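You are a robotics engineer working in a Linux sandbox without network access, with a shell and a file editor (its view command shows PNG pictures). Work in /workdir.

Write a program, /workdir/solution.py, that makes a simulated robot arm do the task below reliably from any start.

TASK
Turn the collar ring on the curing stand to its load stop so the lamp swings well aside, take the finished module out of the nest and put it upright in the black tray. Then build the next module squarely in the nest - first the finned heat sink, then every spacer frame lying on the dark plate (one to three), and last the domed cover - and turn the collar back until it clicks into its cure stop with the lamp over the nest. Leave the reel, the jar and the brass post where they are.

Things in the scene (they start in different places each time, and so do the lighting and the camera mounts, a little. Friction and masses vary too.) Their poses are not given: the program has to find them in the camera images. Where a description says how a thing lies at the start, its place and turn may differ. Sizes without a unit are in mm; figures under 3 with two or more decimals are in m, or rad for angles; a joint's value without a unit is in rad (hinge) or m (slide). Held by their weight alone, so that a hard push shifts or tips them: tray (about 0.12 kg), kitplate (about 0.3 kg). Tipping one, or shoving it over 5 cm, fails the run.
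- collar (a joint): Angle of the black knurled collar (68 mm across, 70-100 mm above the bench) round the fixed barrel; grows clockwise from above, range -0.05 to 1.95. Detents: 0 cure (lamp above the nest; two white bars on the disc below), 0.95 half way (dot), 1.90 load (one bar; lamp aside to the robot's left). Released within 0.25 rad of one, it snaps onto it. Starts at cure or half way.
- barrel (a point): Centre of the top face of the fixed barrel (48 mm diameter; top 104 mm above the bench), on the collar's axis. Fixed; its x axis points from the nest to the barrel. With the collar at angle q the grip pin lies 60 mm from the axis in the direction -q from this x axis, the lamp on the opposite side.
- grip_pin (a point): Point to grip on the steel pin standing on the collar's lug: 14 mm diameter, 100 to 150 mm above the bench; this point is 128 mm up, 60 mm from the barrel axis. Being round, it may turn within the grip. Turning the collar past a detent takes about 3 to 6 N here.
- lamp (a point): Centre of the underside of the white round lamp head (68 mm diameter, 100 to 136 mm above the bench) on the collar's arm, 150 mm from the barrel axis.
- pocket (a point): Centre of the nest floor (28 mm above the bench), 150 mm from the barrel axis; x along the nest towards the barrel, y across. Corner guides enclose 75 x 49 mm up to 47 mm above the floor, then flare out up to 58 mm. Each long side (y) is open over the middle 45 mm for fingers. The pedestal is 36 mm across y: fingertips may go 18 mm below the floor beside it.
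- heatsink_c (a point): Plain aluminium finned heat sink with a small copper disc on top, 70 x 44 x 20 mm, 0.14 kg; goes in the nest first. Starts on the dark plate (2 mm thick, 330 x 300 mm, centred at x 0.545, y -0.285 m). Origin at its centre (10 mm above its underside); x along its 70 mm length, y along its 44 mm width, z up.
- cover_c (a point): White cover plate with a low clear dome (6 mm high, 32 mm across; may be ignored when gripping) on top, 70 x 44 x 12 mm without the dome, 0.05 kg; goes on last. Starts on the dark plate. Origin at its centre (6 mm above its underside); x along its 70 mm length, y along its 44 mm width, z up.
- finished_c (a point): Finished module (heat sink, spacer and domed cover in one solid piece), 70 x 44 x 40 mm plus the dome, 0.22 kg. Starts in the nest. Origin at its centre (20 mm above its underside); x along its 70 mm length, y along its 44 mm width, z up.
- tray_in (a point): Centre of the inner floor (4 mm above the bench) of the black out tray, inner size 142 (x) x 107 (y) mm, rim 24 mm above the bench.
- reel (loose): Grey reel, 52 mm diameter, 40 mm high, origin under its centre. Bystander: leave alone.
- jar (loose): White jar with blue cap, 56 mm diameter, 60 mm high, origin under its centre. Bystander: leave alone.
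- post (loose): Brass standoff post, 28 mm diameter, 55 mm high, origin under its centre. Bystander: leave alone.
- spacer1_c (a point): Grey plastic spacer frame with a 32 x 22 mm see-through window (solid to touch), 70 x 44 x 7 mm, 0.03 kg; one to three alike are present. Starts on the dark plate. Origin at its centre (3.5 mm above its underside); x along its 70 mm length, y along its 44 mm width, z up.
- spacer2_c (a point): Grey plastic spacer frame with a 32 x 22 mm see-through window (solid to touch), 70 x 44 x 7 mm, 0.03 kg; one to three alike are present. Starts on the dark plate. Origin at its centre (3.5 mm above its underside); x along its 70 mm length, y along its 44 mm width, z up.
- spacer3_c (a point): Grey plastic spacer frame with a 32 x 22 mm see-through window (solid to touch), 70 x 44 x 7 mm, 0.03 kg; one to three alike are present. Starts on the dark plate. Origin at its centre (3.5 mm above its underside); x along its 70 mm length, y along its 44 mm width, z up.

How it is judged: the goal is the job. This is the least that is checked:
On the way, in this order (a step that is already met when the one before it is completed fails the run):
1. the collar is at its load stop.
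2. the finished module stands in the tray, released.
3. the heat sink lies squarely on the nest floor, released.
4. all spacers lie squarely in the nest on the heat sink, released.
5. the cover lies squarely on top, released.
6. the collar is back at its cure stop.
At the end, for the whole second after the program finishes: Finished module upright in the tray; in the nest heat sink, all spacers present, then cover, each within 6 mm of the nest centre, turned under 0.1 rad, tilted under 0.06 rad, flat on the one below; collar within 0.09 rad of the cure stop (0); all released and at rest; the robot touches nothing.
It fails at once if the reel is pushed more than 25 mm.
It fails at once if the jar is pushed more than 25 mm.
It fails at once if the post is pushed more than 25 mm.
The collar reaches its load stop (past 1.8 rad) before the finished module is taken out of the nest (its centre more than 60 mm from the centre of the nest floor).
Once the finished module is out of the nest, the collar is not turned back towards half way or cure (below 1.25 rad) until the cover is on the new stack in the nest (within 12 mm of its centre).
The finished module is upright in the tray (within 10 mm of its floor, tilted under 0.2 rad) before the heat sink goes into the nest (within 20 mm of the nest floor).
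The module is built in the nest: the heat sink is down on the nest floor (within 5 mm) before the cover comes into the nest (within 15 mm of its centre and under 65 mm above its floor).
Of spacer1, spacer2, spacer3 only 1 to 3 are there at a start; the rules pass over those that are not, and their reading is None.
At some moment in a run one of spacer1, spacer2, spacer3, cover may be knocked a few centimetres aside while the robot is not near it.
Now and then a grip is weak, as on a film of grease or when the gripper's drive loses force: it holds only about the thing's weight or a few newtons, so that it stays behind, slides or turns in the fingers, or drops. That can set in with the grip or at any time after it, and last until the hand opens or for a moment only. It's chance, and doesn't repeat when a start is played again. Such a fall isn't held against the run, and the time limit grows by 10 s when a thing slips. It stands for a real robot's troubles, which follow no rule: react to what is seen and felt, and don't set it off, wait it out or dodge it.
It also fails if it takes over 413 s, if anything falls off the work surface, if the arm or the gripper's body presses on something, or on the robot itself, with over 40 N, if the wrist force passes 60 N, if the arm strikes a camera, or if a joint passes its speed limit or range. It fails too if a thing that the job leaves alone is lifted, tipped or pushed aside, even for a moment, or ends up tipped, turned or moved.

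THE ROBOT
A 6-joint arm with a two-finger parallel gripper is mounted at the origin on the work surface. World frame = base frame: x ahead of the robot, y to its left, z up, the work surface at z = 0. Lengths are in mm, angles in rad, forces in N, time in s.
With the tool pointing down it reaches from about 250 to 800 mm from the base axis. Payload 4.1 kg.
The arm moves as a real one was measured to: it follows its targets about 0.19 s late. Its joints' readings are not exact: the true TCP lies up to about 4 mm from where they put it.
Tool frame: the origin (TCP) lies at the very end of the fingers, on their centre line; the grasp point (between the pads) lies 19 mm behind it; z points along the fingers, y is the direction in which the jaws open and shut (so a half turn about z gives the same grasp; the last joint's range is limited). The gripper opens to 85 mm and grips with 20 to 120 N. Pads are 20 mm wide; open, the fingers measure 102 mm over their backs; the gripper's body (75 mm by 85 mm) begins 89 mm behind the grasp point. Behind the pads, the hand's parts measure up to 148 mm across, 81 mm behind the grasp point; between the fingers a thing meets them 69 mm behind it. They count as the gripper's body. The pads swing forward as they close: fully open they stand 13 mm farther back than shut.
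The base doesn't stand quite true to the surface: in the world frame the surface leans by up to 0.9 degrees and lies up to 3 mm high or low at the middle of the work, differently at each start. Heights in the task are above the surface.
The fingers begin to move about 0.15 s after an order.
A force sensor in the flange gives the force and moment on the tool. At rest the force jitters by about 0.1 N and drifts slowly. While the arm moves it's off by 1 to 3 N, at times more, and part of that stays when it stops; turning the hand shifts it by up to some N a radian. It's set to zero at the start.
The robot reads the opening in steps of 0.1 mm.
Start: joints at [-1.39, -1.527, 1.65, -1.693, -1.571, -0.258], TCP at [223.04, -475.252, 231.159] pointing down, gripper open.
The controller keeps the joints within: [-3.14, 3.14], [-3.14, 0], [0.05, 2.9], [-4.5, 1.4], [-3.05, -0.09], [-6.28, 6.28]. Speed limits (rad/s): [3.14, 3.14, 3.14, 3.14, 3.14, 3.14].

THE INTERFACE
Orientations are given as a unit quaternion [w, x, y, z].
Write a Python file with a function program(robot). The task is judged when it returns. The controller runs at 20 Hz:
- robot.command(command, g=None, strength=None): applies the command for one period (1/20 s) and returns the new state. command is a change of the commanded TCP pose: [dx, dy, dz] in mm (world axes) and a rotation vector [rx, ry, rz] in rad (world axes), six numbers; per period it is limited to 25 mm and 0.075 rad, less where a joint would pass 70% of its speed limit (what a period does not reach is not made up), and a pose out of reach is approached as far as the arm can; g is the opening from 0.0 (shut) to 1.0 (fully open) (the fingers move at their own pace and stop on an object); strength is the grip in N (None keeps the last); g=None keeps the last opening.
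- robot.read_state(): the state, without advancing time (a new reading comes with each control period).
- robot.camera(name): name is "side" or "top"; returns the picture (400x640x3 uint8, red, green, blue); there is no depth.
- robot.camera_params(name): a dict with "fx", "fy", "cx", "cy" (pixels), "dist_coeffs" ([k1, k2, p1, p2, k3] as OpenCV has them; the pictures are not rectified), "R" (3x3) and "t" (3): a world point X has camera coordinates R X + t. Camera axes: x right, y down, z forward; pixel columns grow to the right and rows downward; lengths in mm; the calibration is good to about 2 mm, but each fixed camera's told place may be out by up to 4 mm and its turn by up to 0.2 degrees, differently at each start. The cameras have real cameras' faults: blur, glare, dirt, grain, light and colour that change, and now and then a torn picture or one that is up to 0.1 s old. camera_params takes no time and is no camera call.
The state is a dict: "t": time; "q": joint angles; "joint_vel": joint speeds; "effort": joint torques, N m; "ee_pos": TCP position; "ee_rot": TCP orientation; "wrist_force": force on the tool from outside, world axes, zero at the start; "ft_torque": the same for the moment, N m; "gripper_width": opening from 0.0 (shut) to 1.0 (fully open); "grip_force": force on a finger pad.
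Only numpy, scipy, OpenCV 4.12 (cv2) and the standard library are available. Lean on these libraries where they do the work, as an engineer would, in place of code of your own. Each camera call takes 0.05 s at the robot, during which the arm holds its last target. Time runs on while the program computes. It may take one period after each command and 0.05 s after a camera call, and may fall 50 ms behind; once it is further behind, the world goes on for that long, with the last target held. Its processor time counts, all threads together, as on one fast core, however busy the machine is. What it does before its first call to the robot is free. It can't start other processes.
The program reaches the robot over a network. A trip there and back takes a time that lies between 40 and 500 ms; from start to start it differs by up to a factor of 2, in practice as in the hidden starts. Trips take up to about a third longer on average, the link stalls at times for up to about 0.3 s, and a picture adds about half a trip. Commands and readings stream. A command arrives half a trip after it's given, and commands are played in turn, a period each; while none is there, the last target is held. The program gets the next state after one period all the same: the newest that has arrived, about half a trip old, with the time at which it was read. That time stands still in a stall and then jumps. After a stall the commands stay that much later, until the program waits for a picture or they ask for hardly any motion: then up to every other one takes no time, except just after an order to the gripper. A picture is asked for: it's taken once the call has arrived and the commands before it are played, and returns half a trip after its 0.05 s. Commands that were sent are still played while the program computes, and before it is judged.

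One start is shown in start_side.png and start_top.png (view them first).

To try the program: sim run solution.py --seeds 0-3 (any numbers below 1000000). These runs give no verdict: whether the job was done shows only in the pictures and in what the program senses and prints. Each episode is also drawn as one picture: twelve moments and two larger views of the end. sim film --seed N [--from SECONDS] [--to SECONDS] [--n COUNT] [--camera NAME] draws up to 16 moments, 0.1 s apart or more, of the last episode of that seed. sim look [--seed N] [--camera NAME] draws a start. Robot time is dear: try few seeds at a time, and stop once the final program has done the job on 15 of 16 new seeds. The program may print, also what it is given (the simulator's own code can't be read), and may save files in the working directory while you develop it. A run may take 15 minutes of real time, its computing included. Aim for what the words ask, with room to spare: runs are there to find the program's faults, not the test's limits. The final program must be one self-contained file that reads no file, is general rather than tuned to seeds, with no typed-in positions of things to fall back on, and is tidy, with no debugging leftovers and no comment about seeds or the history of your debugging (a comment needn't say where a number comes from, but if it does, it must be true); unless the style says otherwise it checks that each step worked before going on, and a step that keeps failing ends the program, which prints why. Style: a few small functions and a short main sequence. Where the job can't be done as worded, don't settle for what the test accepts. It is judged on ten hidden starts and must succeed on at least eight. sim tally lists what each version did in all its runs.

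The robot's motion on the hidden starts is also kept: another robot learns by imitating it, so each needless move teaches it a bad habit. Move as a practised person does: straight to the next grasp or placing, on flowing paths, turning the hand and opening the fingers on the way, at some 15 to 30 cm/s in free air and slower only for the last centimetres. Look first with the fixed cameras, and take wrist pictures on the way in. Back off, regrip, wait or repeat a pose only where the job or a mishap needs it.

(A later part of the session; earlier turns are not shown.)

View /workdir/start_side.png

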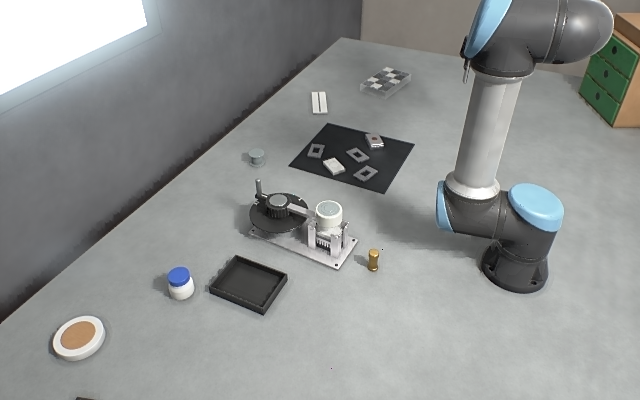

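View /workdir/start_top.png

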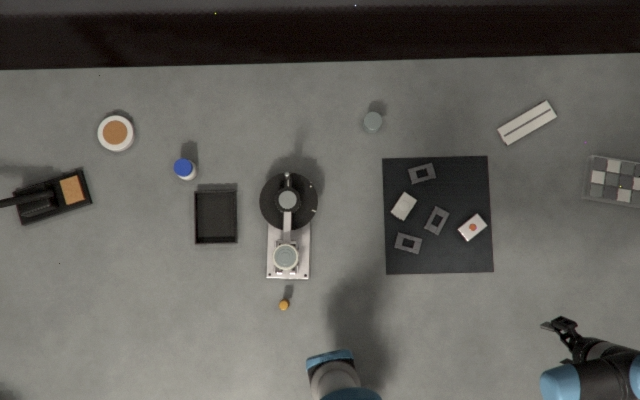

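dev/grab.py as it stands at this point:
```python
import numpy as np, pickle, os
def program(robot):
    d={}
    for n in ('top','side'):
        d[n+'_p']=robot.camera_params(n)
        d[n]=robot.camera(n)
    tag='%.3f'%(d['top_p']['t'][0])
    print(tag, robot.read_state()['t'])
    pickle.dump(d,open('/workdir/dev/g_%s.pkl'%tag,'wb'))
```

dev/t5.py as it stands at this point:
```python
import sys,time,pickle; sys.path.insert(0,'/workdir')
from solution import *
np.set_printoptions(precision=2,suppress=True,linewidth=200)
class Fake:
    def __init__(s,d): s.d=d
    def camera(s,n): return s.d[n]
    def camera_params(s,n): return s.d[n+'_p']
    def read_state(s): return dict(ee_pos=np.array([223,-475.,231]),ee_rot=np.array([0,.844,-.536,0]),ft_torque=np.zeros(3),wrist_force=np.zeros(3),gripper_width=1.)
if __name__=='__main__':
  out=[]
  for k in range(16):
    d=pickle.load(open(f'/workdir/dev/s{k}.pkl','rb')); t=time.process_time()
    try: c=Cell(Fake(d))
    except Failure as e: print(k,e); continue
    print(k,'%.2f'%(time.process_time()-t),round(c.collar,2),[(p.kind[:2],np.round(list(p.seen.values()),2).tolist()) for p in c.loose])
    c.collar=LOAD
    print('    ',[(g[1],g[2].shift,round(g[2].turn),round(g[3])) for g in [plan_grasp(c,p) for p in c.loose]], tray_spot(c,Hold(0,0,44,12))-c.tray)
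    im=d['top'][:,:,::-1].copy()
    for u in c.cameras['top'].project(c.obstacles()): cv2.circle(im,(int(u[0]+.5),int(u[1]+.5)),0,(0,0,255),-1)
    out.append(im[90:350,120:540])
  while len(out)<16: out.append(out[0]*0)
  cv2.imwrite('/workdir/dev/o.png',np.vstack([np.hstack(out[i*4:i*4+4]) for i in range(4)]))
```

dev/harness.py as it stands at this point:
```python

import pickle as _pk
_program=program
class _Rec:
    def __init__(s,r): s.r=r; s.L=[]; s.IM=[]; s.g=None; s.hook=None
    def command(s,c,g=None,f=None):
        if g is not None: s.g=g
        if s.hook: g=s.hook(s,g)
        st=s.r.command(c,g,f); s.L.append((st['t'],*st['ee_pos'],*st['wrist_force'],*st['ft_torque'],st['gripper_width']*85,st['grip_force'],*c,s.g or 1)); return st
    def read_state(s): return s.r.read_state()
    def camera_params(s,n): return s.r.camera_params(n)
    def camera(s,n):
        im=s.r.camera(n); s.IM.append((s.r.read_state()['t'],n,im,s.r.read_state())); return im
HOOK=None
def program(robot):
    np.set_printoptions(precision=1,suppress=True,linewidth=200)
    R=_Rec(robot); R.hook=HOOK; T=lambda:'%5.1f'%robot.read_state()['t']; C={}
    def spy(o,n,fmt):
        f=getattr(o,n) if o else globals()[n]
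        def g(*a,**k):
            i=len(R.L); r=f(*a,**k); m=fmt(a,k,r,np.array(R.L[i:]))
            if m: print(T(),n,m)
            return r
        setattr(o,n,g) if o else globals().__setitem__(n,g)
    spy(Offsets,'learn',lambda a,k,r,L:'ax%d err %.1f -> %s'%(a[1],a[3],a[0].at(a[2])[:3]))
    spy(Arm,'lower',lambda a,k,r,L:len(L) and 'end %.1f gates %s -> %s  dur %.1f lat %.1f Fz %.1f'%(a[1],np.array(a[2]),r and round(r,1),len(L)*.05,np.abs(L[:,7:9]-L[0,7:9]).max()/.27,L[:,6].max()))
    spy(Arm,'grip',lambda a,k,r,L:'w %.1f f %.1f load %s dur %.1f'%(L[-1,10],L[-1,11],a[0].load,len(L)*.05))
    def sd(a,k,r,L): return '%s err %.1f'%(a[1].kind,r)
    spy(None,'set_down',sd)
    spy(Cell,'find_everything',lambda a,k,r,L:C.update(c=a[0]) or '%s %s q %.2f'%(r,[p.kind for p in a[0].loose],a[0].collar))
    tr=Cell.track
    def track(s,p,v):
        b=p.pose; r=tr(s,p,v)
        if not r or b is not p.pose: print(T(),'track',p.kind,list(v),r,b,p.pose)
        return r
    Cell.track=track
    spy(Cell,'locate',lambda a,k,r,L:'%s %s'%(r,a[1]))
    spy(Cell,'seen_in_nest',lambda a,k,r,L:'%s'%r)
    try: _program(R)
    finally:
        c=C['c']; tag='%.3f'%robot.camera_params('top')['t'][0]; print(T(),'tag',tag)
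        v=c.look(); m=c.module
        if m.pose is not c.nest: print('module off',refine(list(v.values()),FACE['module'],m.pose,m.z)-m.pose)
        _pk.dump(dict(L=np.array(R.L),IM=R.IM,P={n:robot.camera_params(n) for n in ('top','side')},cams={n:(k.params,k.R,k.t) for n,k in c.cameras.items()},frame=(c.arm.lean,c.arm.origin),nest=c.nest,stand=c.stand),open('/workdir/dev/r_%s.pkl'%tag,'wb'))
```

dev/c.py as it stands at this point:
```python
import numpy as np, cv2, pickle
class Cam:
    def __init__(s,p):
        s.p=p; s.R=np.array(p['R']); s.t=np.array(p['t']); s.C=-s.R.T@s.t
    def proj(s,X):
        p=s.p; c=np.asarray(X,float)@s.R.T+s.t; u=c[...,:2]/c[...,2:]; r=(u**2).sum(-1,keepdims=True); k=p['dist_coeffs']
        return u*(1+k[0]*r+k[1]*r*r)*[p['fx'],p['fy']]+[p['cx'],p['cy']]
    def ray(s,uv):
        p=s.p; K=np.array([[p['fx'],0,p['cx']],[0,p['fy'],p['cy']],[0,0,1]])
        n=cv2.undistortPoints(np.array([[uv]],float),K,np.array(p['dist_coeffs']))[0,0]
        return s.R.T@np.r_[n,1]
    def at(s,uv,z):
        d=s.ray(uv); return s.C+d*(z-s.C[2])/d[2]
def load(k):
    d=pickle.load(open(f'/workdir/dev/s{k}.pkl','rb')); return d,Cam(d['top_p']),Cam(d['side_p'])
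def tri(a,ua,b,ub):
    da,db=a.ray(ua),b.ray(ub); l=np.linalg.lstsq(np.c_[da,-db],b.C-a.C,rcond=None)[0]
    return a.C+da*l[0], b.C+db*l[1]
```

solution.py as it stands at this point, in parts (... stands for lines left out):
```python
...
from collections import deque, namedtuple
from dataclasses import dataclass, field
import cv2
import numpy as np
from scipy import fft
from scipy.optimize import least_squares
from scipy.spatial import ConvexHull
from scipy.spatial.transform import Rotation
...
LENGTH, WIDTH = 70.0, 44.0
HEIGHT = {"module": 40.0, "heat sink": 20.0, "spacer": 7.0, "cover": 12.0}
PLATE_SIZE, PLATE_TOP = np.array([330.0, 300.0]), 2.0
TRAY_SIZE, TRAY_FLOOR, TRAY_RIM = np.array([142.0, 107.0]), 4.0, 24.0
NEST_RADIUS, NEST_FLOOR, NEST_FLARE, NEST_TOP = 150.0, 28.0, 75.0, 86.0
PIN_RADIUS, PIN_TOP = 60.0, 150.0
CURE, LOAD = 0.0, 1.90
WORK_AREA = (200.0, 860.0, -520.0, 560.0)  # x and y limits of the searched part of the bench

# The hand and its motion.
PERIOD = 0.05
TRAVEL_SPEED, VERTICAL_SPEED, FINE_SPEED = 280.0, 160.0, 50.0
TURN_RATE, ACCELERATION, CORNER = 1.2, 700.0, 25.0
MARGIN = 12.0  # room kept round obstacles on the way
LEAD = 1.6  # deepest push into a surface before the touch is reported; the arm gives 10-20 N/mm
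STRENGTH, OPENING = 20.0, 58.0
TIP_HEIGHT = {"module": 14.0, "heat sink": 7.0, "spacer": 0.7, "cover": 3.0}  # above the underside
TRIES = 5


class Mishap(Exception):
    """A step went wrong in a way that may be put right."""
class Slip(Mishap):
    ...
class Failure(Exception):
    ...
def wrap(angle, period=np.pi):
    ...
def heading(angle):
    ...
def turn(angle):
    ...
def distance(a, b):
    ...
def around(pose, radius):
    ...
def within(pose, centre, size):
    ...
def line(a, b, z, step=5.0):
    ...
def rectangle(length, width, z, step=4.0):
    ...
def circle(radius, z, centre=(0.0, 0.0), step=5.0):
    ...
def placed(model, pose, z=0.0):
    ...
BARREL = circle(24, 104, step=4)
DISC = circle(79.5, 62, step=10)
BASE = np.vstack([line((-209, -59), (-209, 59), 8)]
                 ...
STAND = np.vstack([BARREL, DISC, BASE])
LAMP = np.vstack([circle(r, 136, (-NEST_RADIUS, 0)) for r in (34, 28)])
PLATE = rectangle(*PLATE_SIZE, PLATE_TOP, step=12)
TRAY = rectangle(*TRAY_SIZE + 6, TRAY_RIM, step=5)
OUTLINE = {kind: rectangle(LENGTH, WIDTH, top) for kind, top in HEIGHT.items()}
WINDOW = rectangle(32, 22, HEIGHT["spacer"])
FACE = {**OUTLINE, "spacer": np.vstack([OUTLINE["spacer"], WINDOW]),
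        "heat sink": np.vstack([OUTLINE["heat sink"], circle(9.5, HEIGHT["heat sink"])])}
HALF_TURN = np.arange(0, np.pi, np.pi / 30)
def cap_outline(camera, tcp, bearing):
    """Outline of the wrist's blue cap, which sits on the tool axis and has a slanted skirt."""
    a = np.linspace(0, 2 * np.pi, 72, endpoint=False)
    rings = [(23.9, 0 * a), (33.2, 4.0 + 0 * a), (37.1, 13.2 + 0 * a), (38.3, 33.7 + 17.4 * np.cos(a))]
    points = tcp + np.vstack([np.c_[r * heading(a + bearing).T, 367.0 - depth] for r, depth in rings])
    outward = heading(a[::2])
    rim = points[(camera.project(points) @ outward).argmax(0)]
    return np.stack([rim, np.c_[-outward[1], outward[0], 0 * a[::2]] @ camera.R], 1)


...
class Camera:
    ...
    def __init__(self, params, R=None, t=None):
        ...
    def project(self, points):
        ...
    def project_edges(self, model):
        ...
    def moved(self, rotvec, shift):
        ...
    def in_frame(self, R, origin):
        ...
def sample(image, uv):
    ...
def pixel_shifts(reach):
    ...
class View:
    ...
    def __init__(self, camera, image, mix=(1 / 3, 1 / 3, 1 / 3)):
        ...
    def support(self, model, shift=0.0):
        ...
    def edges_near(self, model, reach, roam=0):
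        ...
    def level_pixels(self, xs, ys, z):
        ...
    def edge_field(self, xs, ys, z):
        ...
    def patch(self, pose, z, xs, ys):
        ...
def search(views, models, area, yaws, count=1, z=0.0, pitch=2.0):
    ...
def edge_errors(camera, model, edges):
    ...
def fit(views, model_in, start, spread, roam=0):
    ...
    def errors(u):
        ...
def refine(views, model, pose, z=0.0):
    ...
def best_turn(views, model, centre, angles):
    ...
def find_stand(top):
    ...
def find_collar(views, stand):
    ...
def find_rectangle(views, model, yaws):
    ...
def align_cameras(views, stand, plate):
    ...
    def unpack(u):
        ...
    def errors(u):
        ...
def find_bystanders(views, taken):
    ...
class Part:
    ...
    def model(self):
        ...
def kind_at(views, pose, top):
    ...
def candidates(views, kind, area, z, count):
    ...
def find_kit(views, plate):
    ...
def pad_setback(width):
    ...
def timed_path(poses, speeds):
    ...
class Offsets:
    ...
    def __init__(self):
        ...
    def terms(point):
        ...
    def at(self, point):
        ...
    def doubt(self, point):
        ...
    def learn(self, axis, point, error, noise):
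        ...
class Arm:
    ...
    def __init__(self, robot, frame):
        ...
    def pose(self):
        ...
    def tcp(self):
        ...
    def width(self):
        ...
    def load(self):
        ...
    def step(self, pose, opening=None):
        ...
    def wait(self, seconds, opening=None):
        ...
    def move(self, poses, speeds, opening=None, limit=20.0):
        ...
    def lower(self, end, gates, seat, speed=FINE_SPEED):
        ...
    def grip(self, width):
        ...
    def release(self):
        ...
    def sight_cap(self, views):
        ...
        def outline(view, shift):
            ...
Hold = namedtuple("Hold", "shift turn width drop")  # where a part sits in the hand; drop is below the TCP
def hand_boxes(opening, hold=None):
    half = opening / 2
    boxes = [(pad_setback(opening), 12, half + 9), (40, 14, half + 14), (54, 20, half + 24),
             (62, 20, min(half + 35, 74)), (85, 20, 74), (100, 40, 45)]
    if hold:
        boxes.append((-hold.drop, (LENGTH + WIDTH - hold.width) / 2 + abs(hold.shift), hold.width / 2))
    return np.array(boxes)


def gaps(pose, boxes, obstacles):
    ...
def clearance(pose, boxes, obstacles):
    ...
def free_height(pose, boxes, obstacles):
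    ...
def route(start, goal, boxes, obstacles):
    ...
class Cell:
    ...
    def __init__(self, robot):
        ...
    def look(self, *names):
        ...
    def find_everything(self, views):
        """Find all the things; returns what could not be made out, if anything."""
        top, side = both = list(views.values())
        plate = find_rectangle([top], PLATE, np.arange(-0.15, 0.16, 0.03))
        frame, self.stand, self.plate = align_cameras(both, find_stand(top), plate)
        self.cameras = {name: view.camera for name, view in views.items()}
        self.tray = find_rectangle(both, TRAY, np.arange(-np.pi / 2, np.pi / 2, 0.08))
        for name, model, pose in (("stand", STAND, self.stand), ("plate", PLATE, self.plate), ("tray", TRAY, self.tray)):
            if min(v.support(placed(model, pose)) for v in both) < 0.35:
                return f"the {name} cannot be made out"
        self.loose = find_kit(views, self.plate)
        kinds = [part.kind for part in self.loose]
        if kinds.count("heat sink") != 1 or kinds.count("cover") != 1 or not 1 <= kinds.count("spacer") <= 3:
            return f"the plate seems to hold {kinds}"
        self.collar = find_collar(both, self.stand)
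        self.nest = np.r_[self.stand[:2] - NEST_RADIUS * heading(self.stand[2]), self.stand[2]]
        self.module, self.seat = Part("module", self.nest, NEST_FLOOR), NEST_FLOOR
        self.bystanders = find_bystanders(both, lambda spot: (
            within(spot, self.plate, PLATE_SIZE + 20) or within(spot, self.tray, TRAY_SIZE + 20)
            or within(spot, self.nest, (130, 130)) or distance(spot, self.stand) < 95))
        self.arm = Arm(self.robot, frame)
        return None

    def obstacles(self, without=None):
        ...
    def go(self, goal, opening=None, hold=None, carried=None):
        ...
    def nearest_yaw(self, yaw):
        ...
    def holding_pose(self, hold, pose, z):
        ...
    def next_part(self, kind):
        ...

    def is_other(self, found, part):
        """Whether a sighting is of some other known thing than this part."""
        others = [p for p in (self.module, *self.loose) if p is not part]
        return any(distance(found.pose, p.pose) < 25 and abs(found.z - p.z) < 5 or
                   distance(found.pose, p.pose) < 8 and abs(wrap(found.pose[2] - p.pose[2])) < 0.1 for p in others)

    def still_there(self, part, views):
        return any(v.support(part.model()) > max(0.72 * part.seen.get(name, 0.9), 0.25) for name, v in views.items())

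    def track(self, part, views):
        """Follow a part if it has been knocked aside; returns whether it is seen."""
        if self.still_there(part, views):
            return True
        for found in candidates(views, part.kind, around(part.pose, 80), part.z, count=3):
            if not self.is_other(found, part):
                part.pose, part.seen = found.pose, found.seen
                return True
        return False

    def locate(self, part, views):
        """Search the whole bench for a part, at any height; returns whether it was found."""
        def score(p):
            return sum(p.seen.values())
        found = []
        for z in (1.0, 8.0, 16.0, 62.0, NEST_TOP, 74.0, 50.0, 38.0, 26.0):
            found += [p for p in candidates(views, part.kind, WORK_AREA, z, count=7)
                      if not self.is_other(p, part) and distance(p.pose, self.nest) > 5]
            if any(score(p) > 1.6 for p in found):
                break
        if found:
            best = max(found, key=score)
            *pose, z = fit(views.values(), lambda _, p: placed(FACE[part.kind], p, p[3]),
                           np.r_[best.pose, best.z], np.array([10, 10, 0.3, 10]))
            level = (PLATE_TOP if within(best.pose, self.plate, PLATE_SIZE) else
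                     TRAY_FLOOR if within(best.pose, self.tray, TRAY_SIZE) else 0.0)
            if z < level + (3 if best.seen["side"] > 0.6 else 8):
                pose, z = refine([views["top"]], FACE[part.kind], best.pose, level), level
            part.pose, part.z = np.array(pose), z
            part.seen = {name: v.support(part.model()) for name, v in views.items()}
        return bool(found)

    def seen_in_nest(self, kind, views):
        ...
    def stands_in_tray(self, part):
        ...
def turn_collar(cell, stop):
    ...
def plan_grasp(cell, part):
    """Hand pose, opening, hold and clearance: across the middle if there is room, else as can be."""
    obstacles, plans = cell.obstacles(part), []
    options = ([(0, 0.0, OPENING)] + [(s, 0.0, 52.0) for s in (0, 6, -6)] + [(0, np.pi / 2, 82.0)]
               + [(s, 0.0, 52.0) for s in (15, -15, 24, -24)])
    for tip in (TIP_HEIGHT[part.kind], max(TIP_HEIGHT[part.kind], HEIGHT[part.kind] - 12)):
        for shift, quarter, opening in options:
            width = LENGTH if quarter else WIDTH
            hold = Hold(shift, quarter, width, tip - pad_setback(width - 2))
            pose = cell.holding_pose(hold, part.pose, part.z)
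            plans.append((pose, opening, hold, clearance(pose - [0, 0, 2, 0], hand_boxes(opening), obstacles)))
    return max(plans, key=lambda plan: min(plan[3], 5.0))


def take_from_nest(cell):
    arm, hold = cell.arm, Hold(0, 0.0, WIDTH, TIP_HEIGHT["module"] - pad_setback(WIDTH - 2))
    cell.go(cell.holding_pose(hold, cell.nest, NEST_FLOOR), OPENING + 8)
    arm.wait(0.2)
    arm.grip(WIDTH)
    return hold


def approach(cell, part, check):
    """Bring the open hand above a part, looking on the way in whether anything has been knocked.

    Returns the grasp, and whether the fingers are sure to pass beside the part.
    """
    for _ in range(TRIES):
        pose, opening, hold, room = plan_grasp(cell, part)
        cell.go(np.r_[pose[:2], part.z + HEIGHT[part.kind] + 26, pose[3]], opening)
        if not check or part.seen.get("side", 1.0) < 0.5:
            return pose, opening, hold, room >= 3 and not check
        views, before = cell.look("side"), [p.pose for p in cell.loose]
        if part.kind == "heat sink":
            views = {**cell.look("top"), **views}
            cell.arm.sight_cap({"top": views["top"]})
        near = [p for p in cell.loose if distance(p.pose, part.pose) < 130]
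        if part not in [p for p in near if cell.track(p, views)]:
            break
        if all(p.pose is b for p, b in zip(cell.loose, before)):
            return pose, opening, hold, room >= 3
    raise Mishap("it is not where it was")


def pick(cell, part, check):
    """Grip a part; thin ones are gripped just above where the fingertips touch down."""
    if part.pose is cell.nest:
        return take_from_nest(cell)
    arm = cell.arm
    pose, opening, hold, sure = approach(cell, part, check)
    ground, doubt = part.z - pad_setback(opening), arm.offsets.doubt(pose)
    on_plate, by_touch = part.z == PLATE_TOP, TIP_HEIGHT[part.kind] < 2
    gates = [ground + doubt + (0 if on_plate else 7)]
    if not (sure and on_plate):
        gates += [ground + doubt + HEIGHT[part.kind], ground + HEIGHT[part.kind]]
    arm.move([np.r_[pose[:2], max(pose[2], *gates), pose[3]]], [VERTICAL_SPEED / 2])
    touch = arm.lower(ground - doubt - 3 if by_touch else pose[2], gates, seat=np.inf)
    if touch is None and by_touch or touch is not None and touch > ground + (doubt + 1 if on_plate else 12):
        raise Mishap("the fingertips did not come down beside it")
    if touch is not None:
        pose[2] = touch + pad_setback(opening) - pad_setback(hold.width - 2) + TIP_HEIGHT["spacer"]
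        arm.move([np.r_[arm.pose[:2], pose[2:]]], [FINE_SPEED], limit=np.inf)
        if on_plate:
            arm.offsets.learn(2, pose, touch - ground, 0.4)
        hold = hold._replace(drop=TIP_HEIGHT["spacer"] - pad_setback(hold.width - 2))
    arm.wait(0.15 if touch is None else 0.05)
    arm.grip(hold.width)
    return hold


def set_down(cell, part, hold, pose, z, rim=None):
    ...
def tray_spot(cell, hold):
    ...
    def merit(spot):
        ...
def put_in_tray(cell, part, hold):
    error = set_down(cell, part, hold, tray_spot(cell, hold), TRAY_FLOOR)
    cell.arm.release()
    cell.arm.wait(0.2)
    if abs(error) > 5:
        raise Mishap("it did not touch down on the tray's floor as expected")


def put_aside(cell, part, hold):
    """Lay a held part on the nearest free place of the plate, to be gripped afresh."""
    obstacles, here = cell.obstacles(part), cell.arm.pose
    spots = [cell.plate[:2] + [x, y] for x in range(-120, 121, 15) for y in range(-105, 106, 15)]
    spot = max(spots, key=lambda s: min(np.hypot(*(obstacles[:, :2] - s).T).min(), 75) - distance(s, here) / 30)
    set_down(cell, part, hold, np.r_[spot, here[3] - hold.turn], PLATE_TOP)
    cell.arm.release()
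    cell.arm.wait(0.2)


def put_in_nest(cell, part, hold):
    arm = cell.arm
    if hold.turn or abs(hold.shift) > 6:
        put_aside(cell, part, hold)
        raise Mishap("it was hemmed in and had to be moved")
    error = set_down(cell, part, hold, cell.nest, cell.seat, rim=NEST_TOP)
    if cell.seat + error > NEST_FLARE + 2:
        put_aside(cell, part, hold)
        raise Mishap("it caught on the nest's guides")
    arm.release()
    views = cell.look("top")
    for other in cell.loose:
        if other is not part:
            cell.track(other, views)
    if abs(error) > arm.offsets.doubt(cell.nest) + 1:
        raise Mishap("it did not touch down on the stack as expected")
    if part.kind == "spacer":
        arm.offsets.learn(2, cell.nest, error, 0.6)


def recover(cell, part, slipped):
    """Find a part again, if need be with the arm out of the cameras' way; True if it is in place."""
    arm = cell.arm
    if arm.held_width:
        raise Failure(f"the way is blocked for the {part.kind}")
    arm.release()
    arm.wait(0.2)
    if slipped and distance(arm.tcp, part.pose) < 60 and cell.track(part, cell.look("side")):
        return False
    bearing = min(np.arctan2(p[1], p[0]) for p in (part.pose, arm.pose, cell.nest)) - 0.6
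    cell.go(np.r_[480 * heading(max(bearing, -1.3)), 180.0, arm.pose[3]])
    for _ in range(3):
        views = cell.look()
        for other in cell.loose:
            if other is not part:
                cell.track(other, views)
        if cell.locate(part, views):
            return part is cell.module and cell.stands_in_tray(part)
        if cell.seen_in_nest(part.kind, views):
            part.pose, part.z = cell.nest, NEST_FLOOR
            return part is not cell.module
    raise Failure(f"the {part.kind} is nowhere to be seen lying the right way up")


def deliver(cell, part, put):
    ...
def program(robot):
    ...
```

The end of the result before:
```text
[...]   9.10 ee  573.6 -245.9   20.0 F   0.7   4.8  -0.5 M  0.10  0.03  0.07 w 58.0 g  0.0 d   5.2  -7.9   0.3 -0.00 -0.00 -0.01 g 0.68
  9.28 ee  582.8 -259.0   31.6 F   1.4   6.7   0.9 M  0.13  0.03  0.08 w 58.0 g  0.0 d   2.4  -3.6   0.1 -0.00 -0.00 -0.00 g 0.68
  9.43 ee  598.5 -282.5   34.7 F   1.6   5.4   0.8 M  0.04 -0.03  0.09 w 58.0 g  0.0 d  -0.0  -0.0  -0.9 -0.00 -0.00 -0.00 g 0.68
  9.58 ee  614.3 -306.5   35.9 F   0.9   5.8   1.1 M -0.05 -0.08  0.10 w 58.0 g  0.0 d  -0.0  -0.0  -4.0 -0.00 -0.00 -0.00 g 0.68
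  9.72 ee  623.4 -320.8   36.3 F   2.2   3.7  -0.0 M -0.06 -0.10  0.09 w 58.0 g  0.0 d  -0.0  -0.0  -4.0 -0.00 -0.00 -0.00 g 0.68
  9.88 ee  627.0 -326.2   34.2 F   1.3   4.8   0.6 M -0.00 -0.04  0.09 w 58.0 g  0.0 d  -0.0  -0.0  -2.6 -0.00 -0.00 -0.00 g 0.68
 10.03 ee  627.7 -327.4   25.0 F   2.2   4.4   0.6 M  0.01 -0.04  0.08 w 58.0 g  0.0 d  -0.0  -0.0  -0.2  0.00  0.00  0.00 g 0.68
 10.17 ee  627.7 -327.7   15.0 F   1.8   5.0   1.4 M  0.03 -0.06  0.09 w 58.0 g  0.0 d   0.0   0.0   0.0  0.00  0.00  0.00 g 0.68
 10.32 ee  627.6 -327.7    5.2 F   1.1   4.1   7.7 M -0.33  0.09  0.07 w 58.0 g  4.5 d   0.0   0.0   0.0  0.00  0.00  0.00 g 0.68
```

```bash
cd /workdir; python3 - <<'E'
s=open('solution.py').read()
def rep(a,b):
    global s
    assert s.count(a)==1,(s.count(a),a); s=s.replace(a,b)
rep('''    points = tcp + np.vstack([np.c_[r * heading(a + bearing).T, 367.0 - depth] for r, depth in rings])
''','''    points = np.vstack([np.c_[r * heading(a).T, -depth] for r, depth in rings]) + [-1.3, -0.5, 366.0]
    points = tcp + points @ turn(bearing).T
''')
rep("STRENGTH, OPENING = 20.0, 58.0","STRENGTH, OPENING = 20.0, 62.0")
rep('''(40, 14, half + 14), (54, 20, half + 24),
             (62, 20, min(half + 35, 74)), (85, 20, 74), (100, 40, 45)]''','''(40, 14, half + 14), (54, 20, half + 22),
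             (62, 15, min(half + 35, 74)), (85, 15, 74), (100, 40, 45)]''')
rep("[(s, 0.0, 52.0) for s in (0, 6, -6)]","[(s, 0.0, 54.0) for s in (0, 6, -6)]")
rep("[(s, 0.0, 52.0) for s in (15, -15, 24, -24)]","[(s, 0.0, 54.0) for s in (15, -15, 24, -24)]")
rep("min(plan[3], 5.0)","min(plan[3], 4.0)")
rep("OPENING + 8)","OPENING + 4)")
a=s.index("    def still_there("); b=s.index("    def locate(")
s=s[:a]+'''    def track(self, part, views):
        """Follow a part if it has been knocked aside; returns the share of it that is seen."""
        share = max(v.support(part.model(), pixel_shifts(0.5)).max() / max(part.seen.get(name, 0.6), 0.5)
                    for name, v in views.items())
        if share < 0.8:
            for found in candidates(views, part.kind, around(part.pose, 90), part.z, count=4):
                if not self.is_other(found, part):
                    if distance(found.pose, part.pose) > 3:
                        part.pose, part.seen = found.pose, {**part.seen, **found.seen}
                    return 1.0
        return share

    def track_kit(self, views, without):
        for part in self.loose:
            if part is not without:
                self.track(part, views)

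'''+s[b:]
a=s.index("def approach("); b=s.index("def pick(")
s=s[:a]+'''def approach(cell, part, check):
    """Bring the open hand above a part, looking on the way in whether anything has been knocked.

    Returns the grasp, and whether the fingers are sure to pass beside the part.
    """
    for _ in range(TRIES):
        pose, opening, hold, room = plan_grasp(cell, part)
        cell.go(np.r_[pose[:2], part.z + HEIGHT[part.kind] + 36, pose[3]], opening)
        if not check:
            return pose, opening, hold, room >= 3
        views = cell.look("side")
        if part.kind == "heat sink":
            cell.arm.sight_cap(cell.look("top"))
        near = {p: p.pose for p in cell.loose if distance(p.pose, part.pose) < 130}
        seen = {p: cell.track(p, views) for p in near}[part]
        if seen < 0.3 and part.seen["side"] > 0.6:
            break
        if part.pose is near[part] and (room < 3 or plan_grasp(cell, part)[3] >= min(room, 3)
                                        and plan_grasp(cell, part)[1:3] == (opening, hold)):
            return pose, opening, hold, room >= 3 and seen > 0.6
    raise Mishap("it is not where it was")


'''+s[b:]
rep('''        near = {p: p.pose for p in cell.loose if distance(p.pose, part.pose) < 130}
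        seen = {p: cell.track(p, views) for p in near}[part]
''','''        seen = {p: cell.track(p, views) for p in cell.loose if distance(p.pose, pose) < 130}[part]
''')
rep('''        if part.pose is near[part] and (room < 3 or plan_grasp(cell, part)[3] >= min(room, 3)
                                        and plan_grasp(cell, part)[1:3] == (opening, hold)):
            return pose, opening, hold, room >= 3 and seen > 0.6
''','''        grasp = plan_grasp(cell, part)
        if np.allclose(grasp[0], pose) and grasp[1] == opening:
            return pose, opening, hold, grasp[3] >= 3 and seen > 0.6
''')
rep('''        if on_plate:
            arm.offsets.learn''','''        if on_plate and within(pose, cell.plate, PLATE_SIZE - 50):
            arm.offsets.learn''')
rep('''    cell.arm.release()
    cell.arm.wait(0.2)
    if abs(error) > 5:''','''    cell.arm.release()
    cell.track_kit(cell.look("top"), part)
    if abs(error) > 5:''')
rep('''    views = cell.look("top")
    for other in cell.loose:
        if other is not part:
            cell.track(other, views)
    if abs''','''    cell.track_kit(cell.look("top"), part)
    if abs''')
rep('''        for other in cell.loose:
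            if other is not part:
                cell.track(other, views)
        if cell.locate''','''        cell.track_kit(views, part)
        if cell.locate''')
rep('''    if part.kind == "spacer":
        arm.offsets''','''    if part.kind == "spacer" and not arm.faltered and error < 2:
        arm.offsets''')
rep('cell.track(part, cell.look("side")):','cell.track(part, cell.look("side")) > 0.8:')
rep("if min(v.support(placed(model, pose)) for v in both) < 0.35:","if np.mean([v.support(placed(model, pose)) for v in both]) < 0.4:")
rep("here[3] - hold.turn], PLATE_TOP)","here[3] - hold.turn], PLATE_TOP, rim=LENGTH / 2)")
open('solution.py','w').write(s)
h=open('dev/harness.py').read()
h=h.replace("if not r or b is not p.pose: print(T(),'track',p.kind,list(v),r,b,p.pose)","if r<.6 or b is not p.pose: print(T(),'track',p.kind,list(v),round(r,2),b,p.pose)")
h=h.replace("return '%s err %.1f'%(a[1].kind,r)","return '%s err %.1f %s'%(a[1].kind,r,'FALTERED'*a[0].arm.faltered)")
open('dev/harness.py','w').write(h)
E
sim run dev/grab.py --seeds 16-55 > dev/grab.log; python3 - <<'E'
import re,os
t=open('/workdir/dev/grab.log').read()
for s,tag,tt in re.findall(r'seed (\d+):.*?printed:\s+(\S+) (\S+)',t,re.S):
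    os.rename(f'/workdir/dev/g_{tag}.pkl',f'/workdir/dev/s{s}.pkl')
E
cat > dev/t8.py <<'E'
from t5 import *
import solution
from multiprocessing import Pool
def one(k):
    d=pickle.load(open(f'/workdir/dev/s{k}.pkl','rb')); msg=''
    try: c=Cell(Fake(d))
    except Failure as e: return f'{k} {e}',d['top'][90:350,120:540,::-1]
    V=c.look(); P=list(V.values())
    msg='%d q %.2f pl %s st/pl/tr %s '%(k,c.collar,c.plate[:2],np.array([[v.support(placed(m,p)) for v in P] for m,p in ((STAND,c.stand),(PLATE,c.plate),(TRAY,c.tray))]).ravel())
    for p in c.loose:
        top=2+HEIGHT[p.kind]
        mid=np.array([v.patch(p.pose,top,(-4,0,4),(-4,0,4)) for v in P]); e=np.array([v.patch(p.pose,top,(-28,-23,23,28),(-14,0,14)) for v in P]); ct=np.log(mid/e)
        w=max(v.support(placed(WINDOW,p.pose,top-7)) for v in P); red=np.max(ct[:,0]-ct[:,2]); cc=np.abs(ct.mean(1)).max()
        odd=min(p.seen.values())<.55 or max(p.seen.values())<.85 or (red<.3 if p.kind=='heat sink' else red>.08) or (p.kind=='spacer' and (w<.8 or cc<.25)) or (p.kind=='cover' and w>.45 and cc>.05)
        if odd: msg+='\n      %s seen %s w %.2f red %.2f c %.2f'%(p.kind,np.array(list(p.seen.values())),w,red,cc)
    c.collar=LOAD
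    for p in c.loose:
        g=plan_grasp(c,p)
        if g[1]!=OPENING: msg+='\n      grasp %s %s'%(p.kind,g[1:])
    h=Hold(0,0,44,12); ts=tray_spot(c,h); msg+=' tray %s %.0f'%(ts-c.tray,clearance(c.holding_pose(h,ts,0),hand_boxes(58,h),c.obstacles(c.module))) if np.any(ts!=c.tray) else ''
    im=d['top'][:,:,::-1].copy()
    for u in c.cameras['top'].project(c.obstacles()): cv2.circle(im,(int(u[0]+.5),int(u[1]+.5)),0,(0,0,255),-1)
    return msg,im[90:350,120:540]
if __name__=='__main__':
    r=Pool(4).map(one,range(int(sys.argv[1]),56))
    for m,_ in r: print(m)
    o=[i for _,i in r][-40:]
    for j in (0,1): cv2.imwrite(f'/workdir/dev/o{j}.png',np.vstack([np.hstack(o[j*20+i*4:j*20+i*4+4]) for i in range(5)]))
E
cd dev; OMP_NUM_THREADS=1 python3 t8.py 0
```

View /workdir/dev/o0.png

View /workdir/dev/o1.png

```text
0 q 0.97 pl [ 545.43 -283.91] st/pl/tr [0.88 0.65 0.97 0.82 0.51 0.75] 
1 q 0.96 pl [ 543.48 -280.37] st/pl/tr [0.82 0.69 0.96 0.99 0.61 0.94] 
2 q -0.02 pl [ 551.58 -283.51] st/pl/tr [0.8  0.62 0.9  0.73 0.71 0.86] 
      spacer seen [0.94 0.42] w 0.91 red -0.02 c 1.29
3 q 0.94 pl [ 544.93 -286.88] st/pl/tr [0.87 0.65 0.98 0.81 0.73 0.75] 
      spacer seen [0.96 0.88] w 0.94 red 0.10 c 1.13
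4 q -0.01 pl [ 542.91 -284.28] st/pl/tr [0.89 0.67 0.98 0.93 0.91 0.73] 
      spacer seen [0.95 0.86] w 0.94 red 0.12 c 1.18
5 q 0.96 pl [ 544.55 -286.  ] st/pl/tr [0.86 0.65 0.99 0.96 0.77 0.78] 
6 q 0.97 pl [ 545.43 -284.47] st/pl/tr [0.87 0.67 0.95 0.97 0.69 0.91] 
7 q 0.95 pl [ 546.12 -284.84] st/pl/tr [0.87 0.68 0.99 0.93 0.6  0.94] 
8 q 0.94 pl [ 543.65 -286.76] st/pl/tr [0.9  0.68 0.98 0.95 0.92 0.84] 
9 q 0.94 pl [ 548.55 -282.77] st/pl/tr [0.83 0.68 0.95 0.99 0.66 0.77] 
10 q 0.48 pl [ 543.75 -282.58] st/pl/tr [0.8  0.64 0.97 0.99 0.66 0.59] 
11 q 0.95 pl [ 544.27 -283.89] st/pl/tr [0.79 0.61 0.9  0.77 0.89 0.81] 
      grasp spacer (82.0, Hold(shift=0, turn=1.5707963267948966, width=70.0, drop=np.float64(-7.228623414458812)), np.float64(37.14690077861772))
12 q 0.95 pl [ 544.82 -279.15] st/pl/tr [0.86 0.77 0.98 0.98 0.94 0.95] 
13 q 0.96 pl [ 545.46 -284.98] st/pl/tr [0.84 0.69 0.94 0.98 0.82 0.81] 
14 q -0.02 pl [ 544.77 -281.15] st/pl/tr [0.85 0.67 0.97 0.98 0.77 0.96]  tray [-20.82   2.77   0.  ] 15
15 q -0.02 pl [ 541.28 -278.99] st/pl/tr [0.84 0.75 0.86 0.92 0.78 0.96] 
      spacer seen [0.51 0.92] w 0.87 red -0.02 c 0.67
16 q -0.00 pl [ 545.16 -287.8 ] st/pl/tr [0.87 0.69 0.9  0.87 0.84 0.93] 
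17 q -0.02 pl [ 543.12 -282.72] st/pl/tr [0.89 0.53 0.98 0.84 0.81 0.56] 
      spacer seen [0.95 0.86] w 0.94 red 0.15 c 1.02
18 q 0.94 pl [ 545.24 -279.88] st/pl/tr [0.84 0.64 0.98 0.82 0.83 0.94] 
19 q 0.02 pl [ 547.95 -279.03] st/pl/tr [0.85 0.62 0.94 0.85 0.88 0.95] 
      spacer seen [0.64 0.85] w 0.80 red -0.01 c 0.45
20 q 0.96 pl [ 546.18 -286.05] st/pl/tr [0.83 0.64 0.94 0.8  0.81 0.69] 
21 q -0.02 pl [ 544.84 -282.02] st/pl/tr [0.84 0.52 0.98 0.96 0.82 0.69] 
22 q 0.96 pl [ 542.89 -285.09] st/pl/tr [0.82 0.72 0.93 0.99 0.38 0.94] 
23 q 0.92 pl [ 543.36 -285.65] st/pl/tr [0.85 0.68 0.9  0.83 0.91 0.93] 
24 q -0.00 pl [ 543.93 -282.59] st/pl/tr [0.88 0.61 0.92 0.73 0.73 0.82] 
      spacer seen [0.96 0.27] w 0.94 red 0.07 c 1.16
25 q 0.94 pl [ 543.16 -281.99] st/pl/tr [0.86 0.69 0.89 0.97 0.75 0.95] 
26 q 0.95 pl [ 543.59 -282.9 ] st/pl/tr [0.84 0.74 0.97 1.   0.75 0.95] 
27 q 0.94 pl [ 545.09 -285.73] st/pl/tr [0.87 0.67 0.98 0.96 0.64 0.96] 
28 q 0.94 pl [ 544.11 -279.  ] st/pl/tr [0.88 0.71 0.96 0.96 0.76 0.95] 
29 q 0.96 pl [ 543.21 -282.89] st/pl/tr [0.88 0.65 0.98 0.98 0.75 0.75] 
30 q 0.95 pl [ 544.36 -282.14] st/pl/tr [0.82 0.71 0.95 0.87 0.8  0.95] 
31 q 0.95 pl [ 547.2  -285.03] st/pl/tr [0.78 0.68 0.92 0.97 0.83 0.92] 
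32 q -0.02 pl [ 544.54 -281.34] st/pl/tr [0.86 0.66 0.97 1.   0.93 0.79] 
33 q 0.96 pl [ 542.45 -283.52] st/pl/tr [0.83 0.65 0.94 0.91 0.58 0.74] 
      spacer seen [0.84 0.81] w 0.88 red -0.02 c 0.40
      spacer seen [0.82 0.81] w 0.90 red 0.01 c 0.35
34 q 0.96 pl [ 543.27 -284.2 ] st/pl/tr [0.86 0.71 0.85 0.89 0.74 0.94] 
      spacer seen [0.66 0.86] w 0.78 red -0.02 c 0.71
35 q -0.00 pl [ 544.18 -282.57] st/pl/tr [0.89 0.68 0.97 0.99 0.81 0.95] 
36 q 0.96 pl [ 543.5  -284.61] st/pl/tr [0.86 0.71 0.96 0.94 0.76 0.97] 
37 q -0.02 pl [ 547.65 -284.22] st/pl/tr [0.88 0.73 0.99 0.99 0.94 0.8 ]  tray [-20.96  -1.29  -0.4 ] 8
38 q -0.02 pl [ 544.74 -280.21] st/pl/tr [0.88 0.67 0.94 0.95 0.84 0.97] 
39 q 0.97 pl [ 544.43 -283.71] st/pl/tr [0.84 0.68 0.79 0.94 0.74 0.92] 
40 q -0.02 pl [ 541.76 -286.78] st/pl/tr [0.88 0.63 0.97 0.78 0.87 0.71] 
41 q 0.96 pl [ 542.71 -281.69] st/pl/tr [0.9  0.7  0.98 0.99 0.74 0.93] 
42 q 0.93 pl [ 546.61 -283.5 ] st/pl/tr [0.9  0.59 0.97 0.9  0.6  0.83]  tray [6.94 0.9  0.  ] 15
43 q 0.96 pl [ 542.76 -284.97] st/pl/tr [0.85 0.64 0.95 0.8  0.82 0.92] 
44 q 0.97 pl [ 547.67 -287.19] st/pl/tr [0.86 0.69 0.98 0.96 0.79 0.88] 
      spacer seen [0.96 0.91] w 0.95 red 0.09 c 1.19
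45 q 0.01 pl [ 547.08 -284.54] st/pl/tr [0.87 0.72 0.97 0.99 0.63 0.96] 
46 q 0.97 pl [ 547.22 -282.71] st/pl/tr [0.85 0.7  0.97 0.8  0.73 0.77] 
47 q 0.03 pl [ 545.39 -280.71] st/pl/tr [0.86 0.59 0.98 0.85 0.59 0.95] 
48 q 0.95 pl [ 546.9  -286.52] st/pl/tr [0.83 0.62 0.98 0.98 0.76 0.9 ] 
49 q 0.96 pl [ 543.63 -285.67] st/pl/tr [0.88 0.74 0.98 0.95 0.67 0.8 ] 
50 q -0.03 pl [ 542.31 -285.86] st/pl/tr [0.84 0.65 0.93 0.91 0.85 0.85] 
51 q 0.98 pl [ 542.75 -281.55] st/pl/tr [0.85 0.7  0.97 0.88 0.56 0.91] 
52 q -0.02 pl [ 544.97 -285.13] st/pl/tr [0.88 0.72 0.94 0.97 0.86 0.91] 
53 q 0.94 pl [ 542.3  -284.43] st/pl/tr [0.84 0.71 0.89 0.97 0.88 0.97] 
      spacer seen [0.95 0.54] w 0.95 red 0.01 c 0.44
      spacer seen [0.6  0.84] w 0.80 red 0.05 c 0.42
54 q -0.00 pl [ 545.44 -285.53] st/pl/tr [0.89 0.7  0.98 0.97 0.87 0.94] 
55 q 0.92 pl [ 542.2 -282.1] st/pl/tr [0.85 0.65 0.97 0.97 0.62 0.7 ]
```

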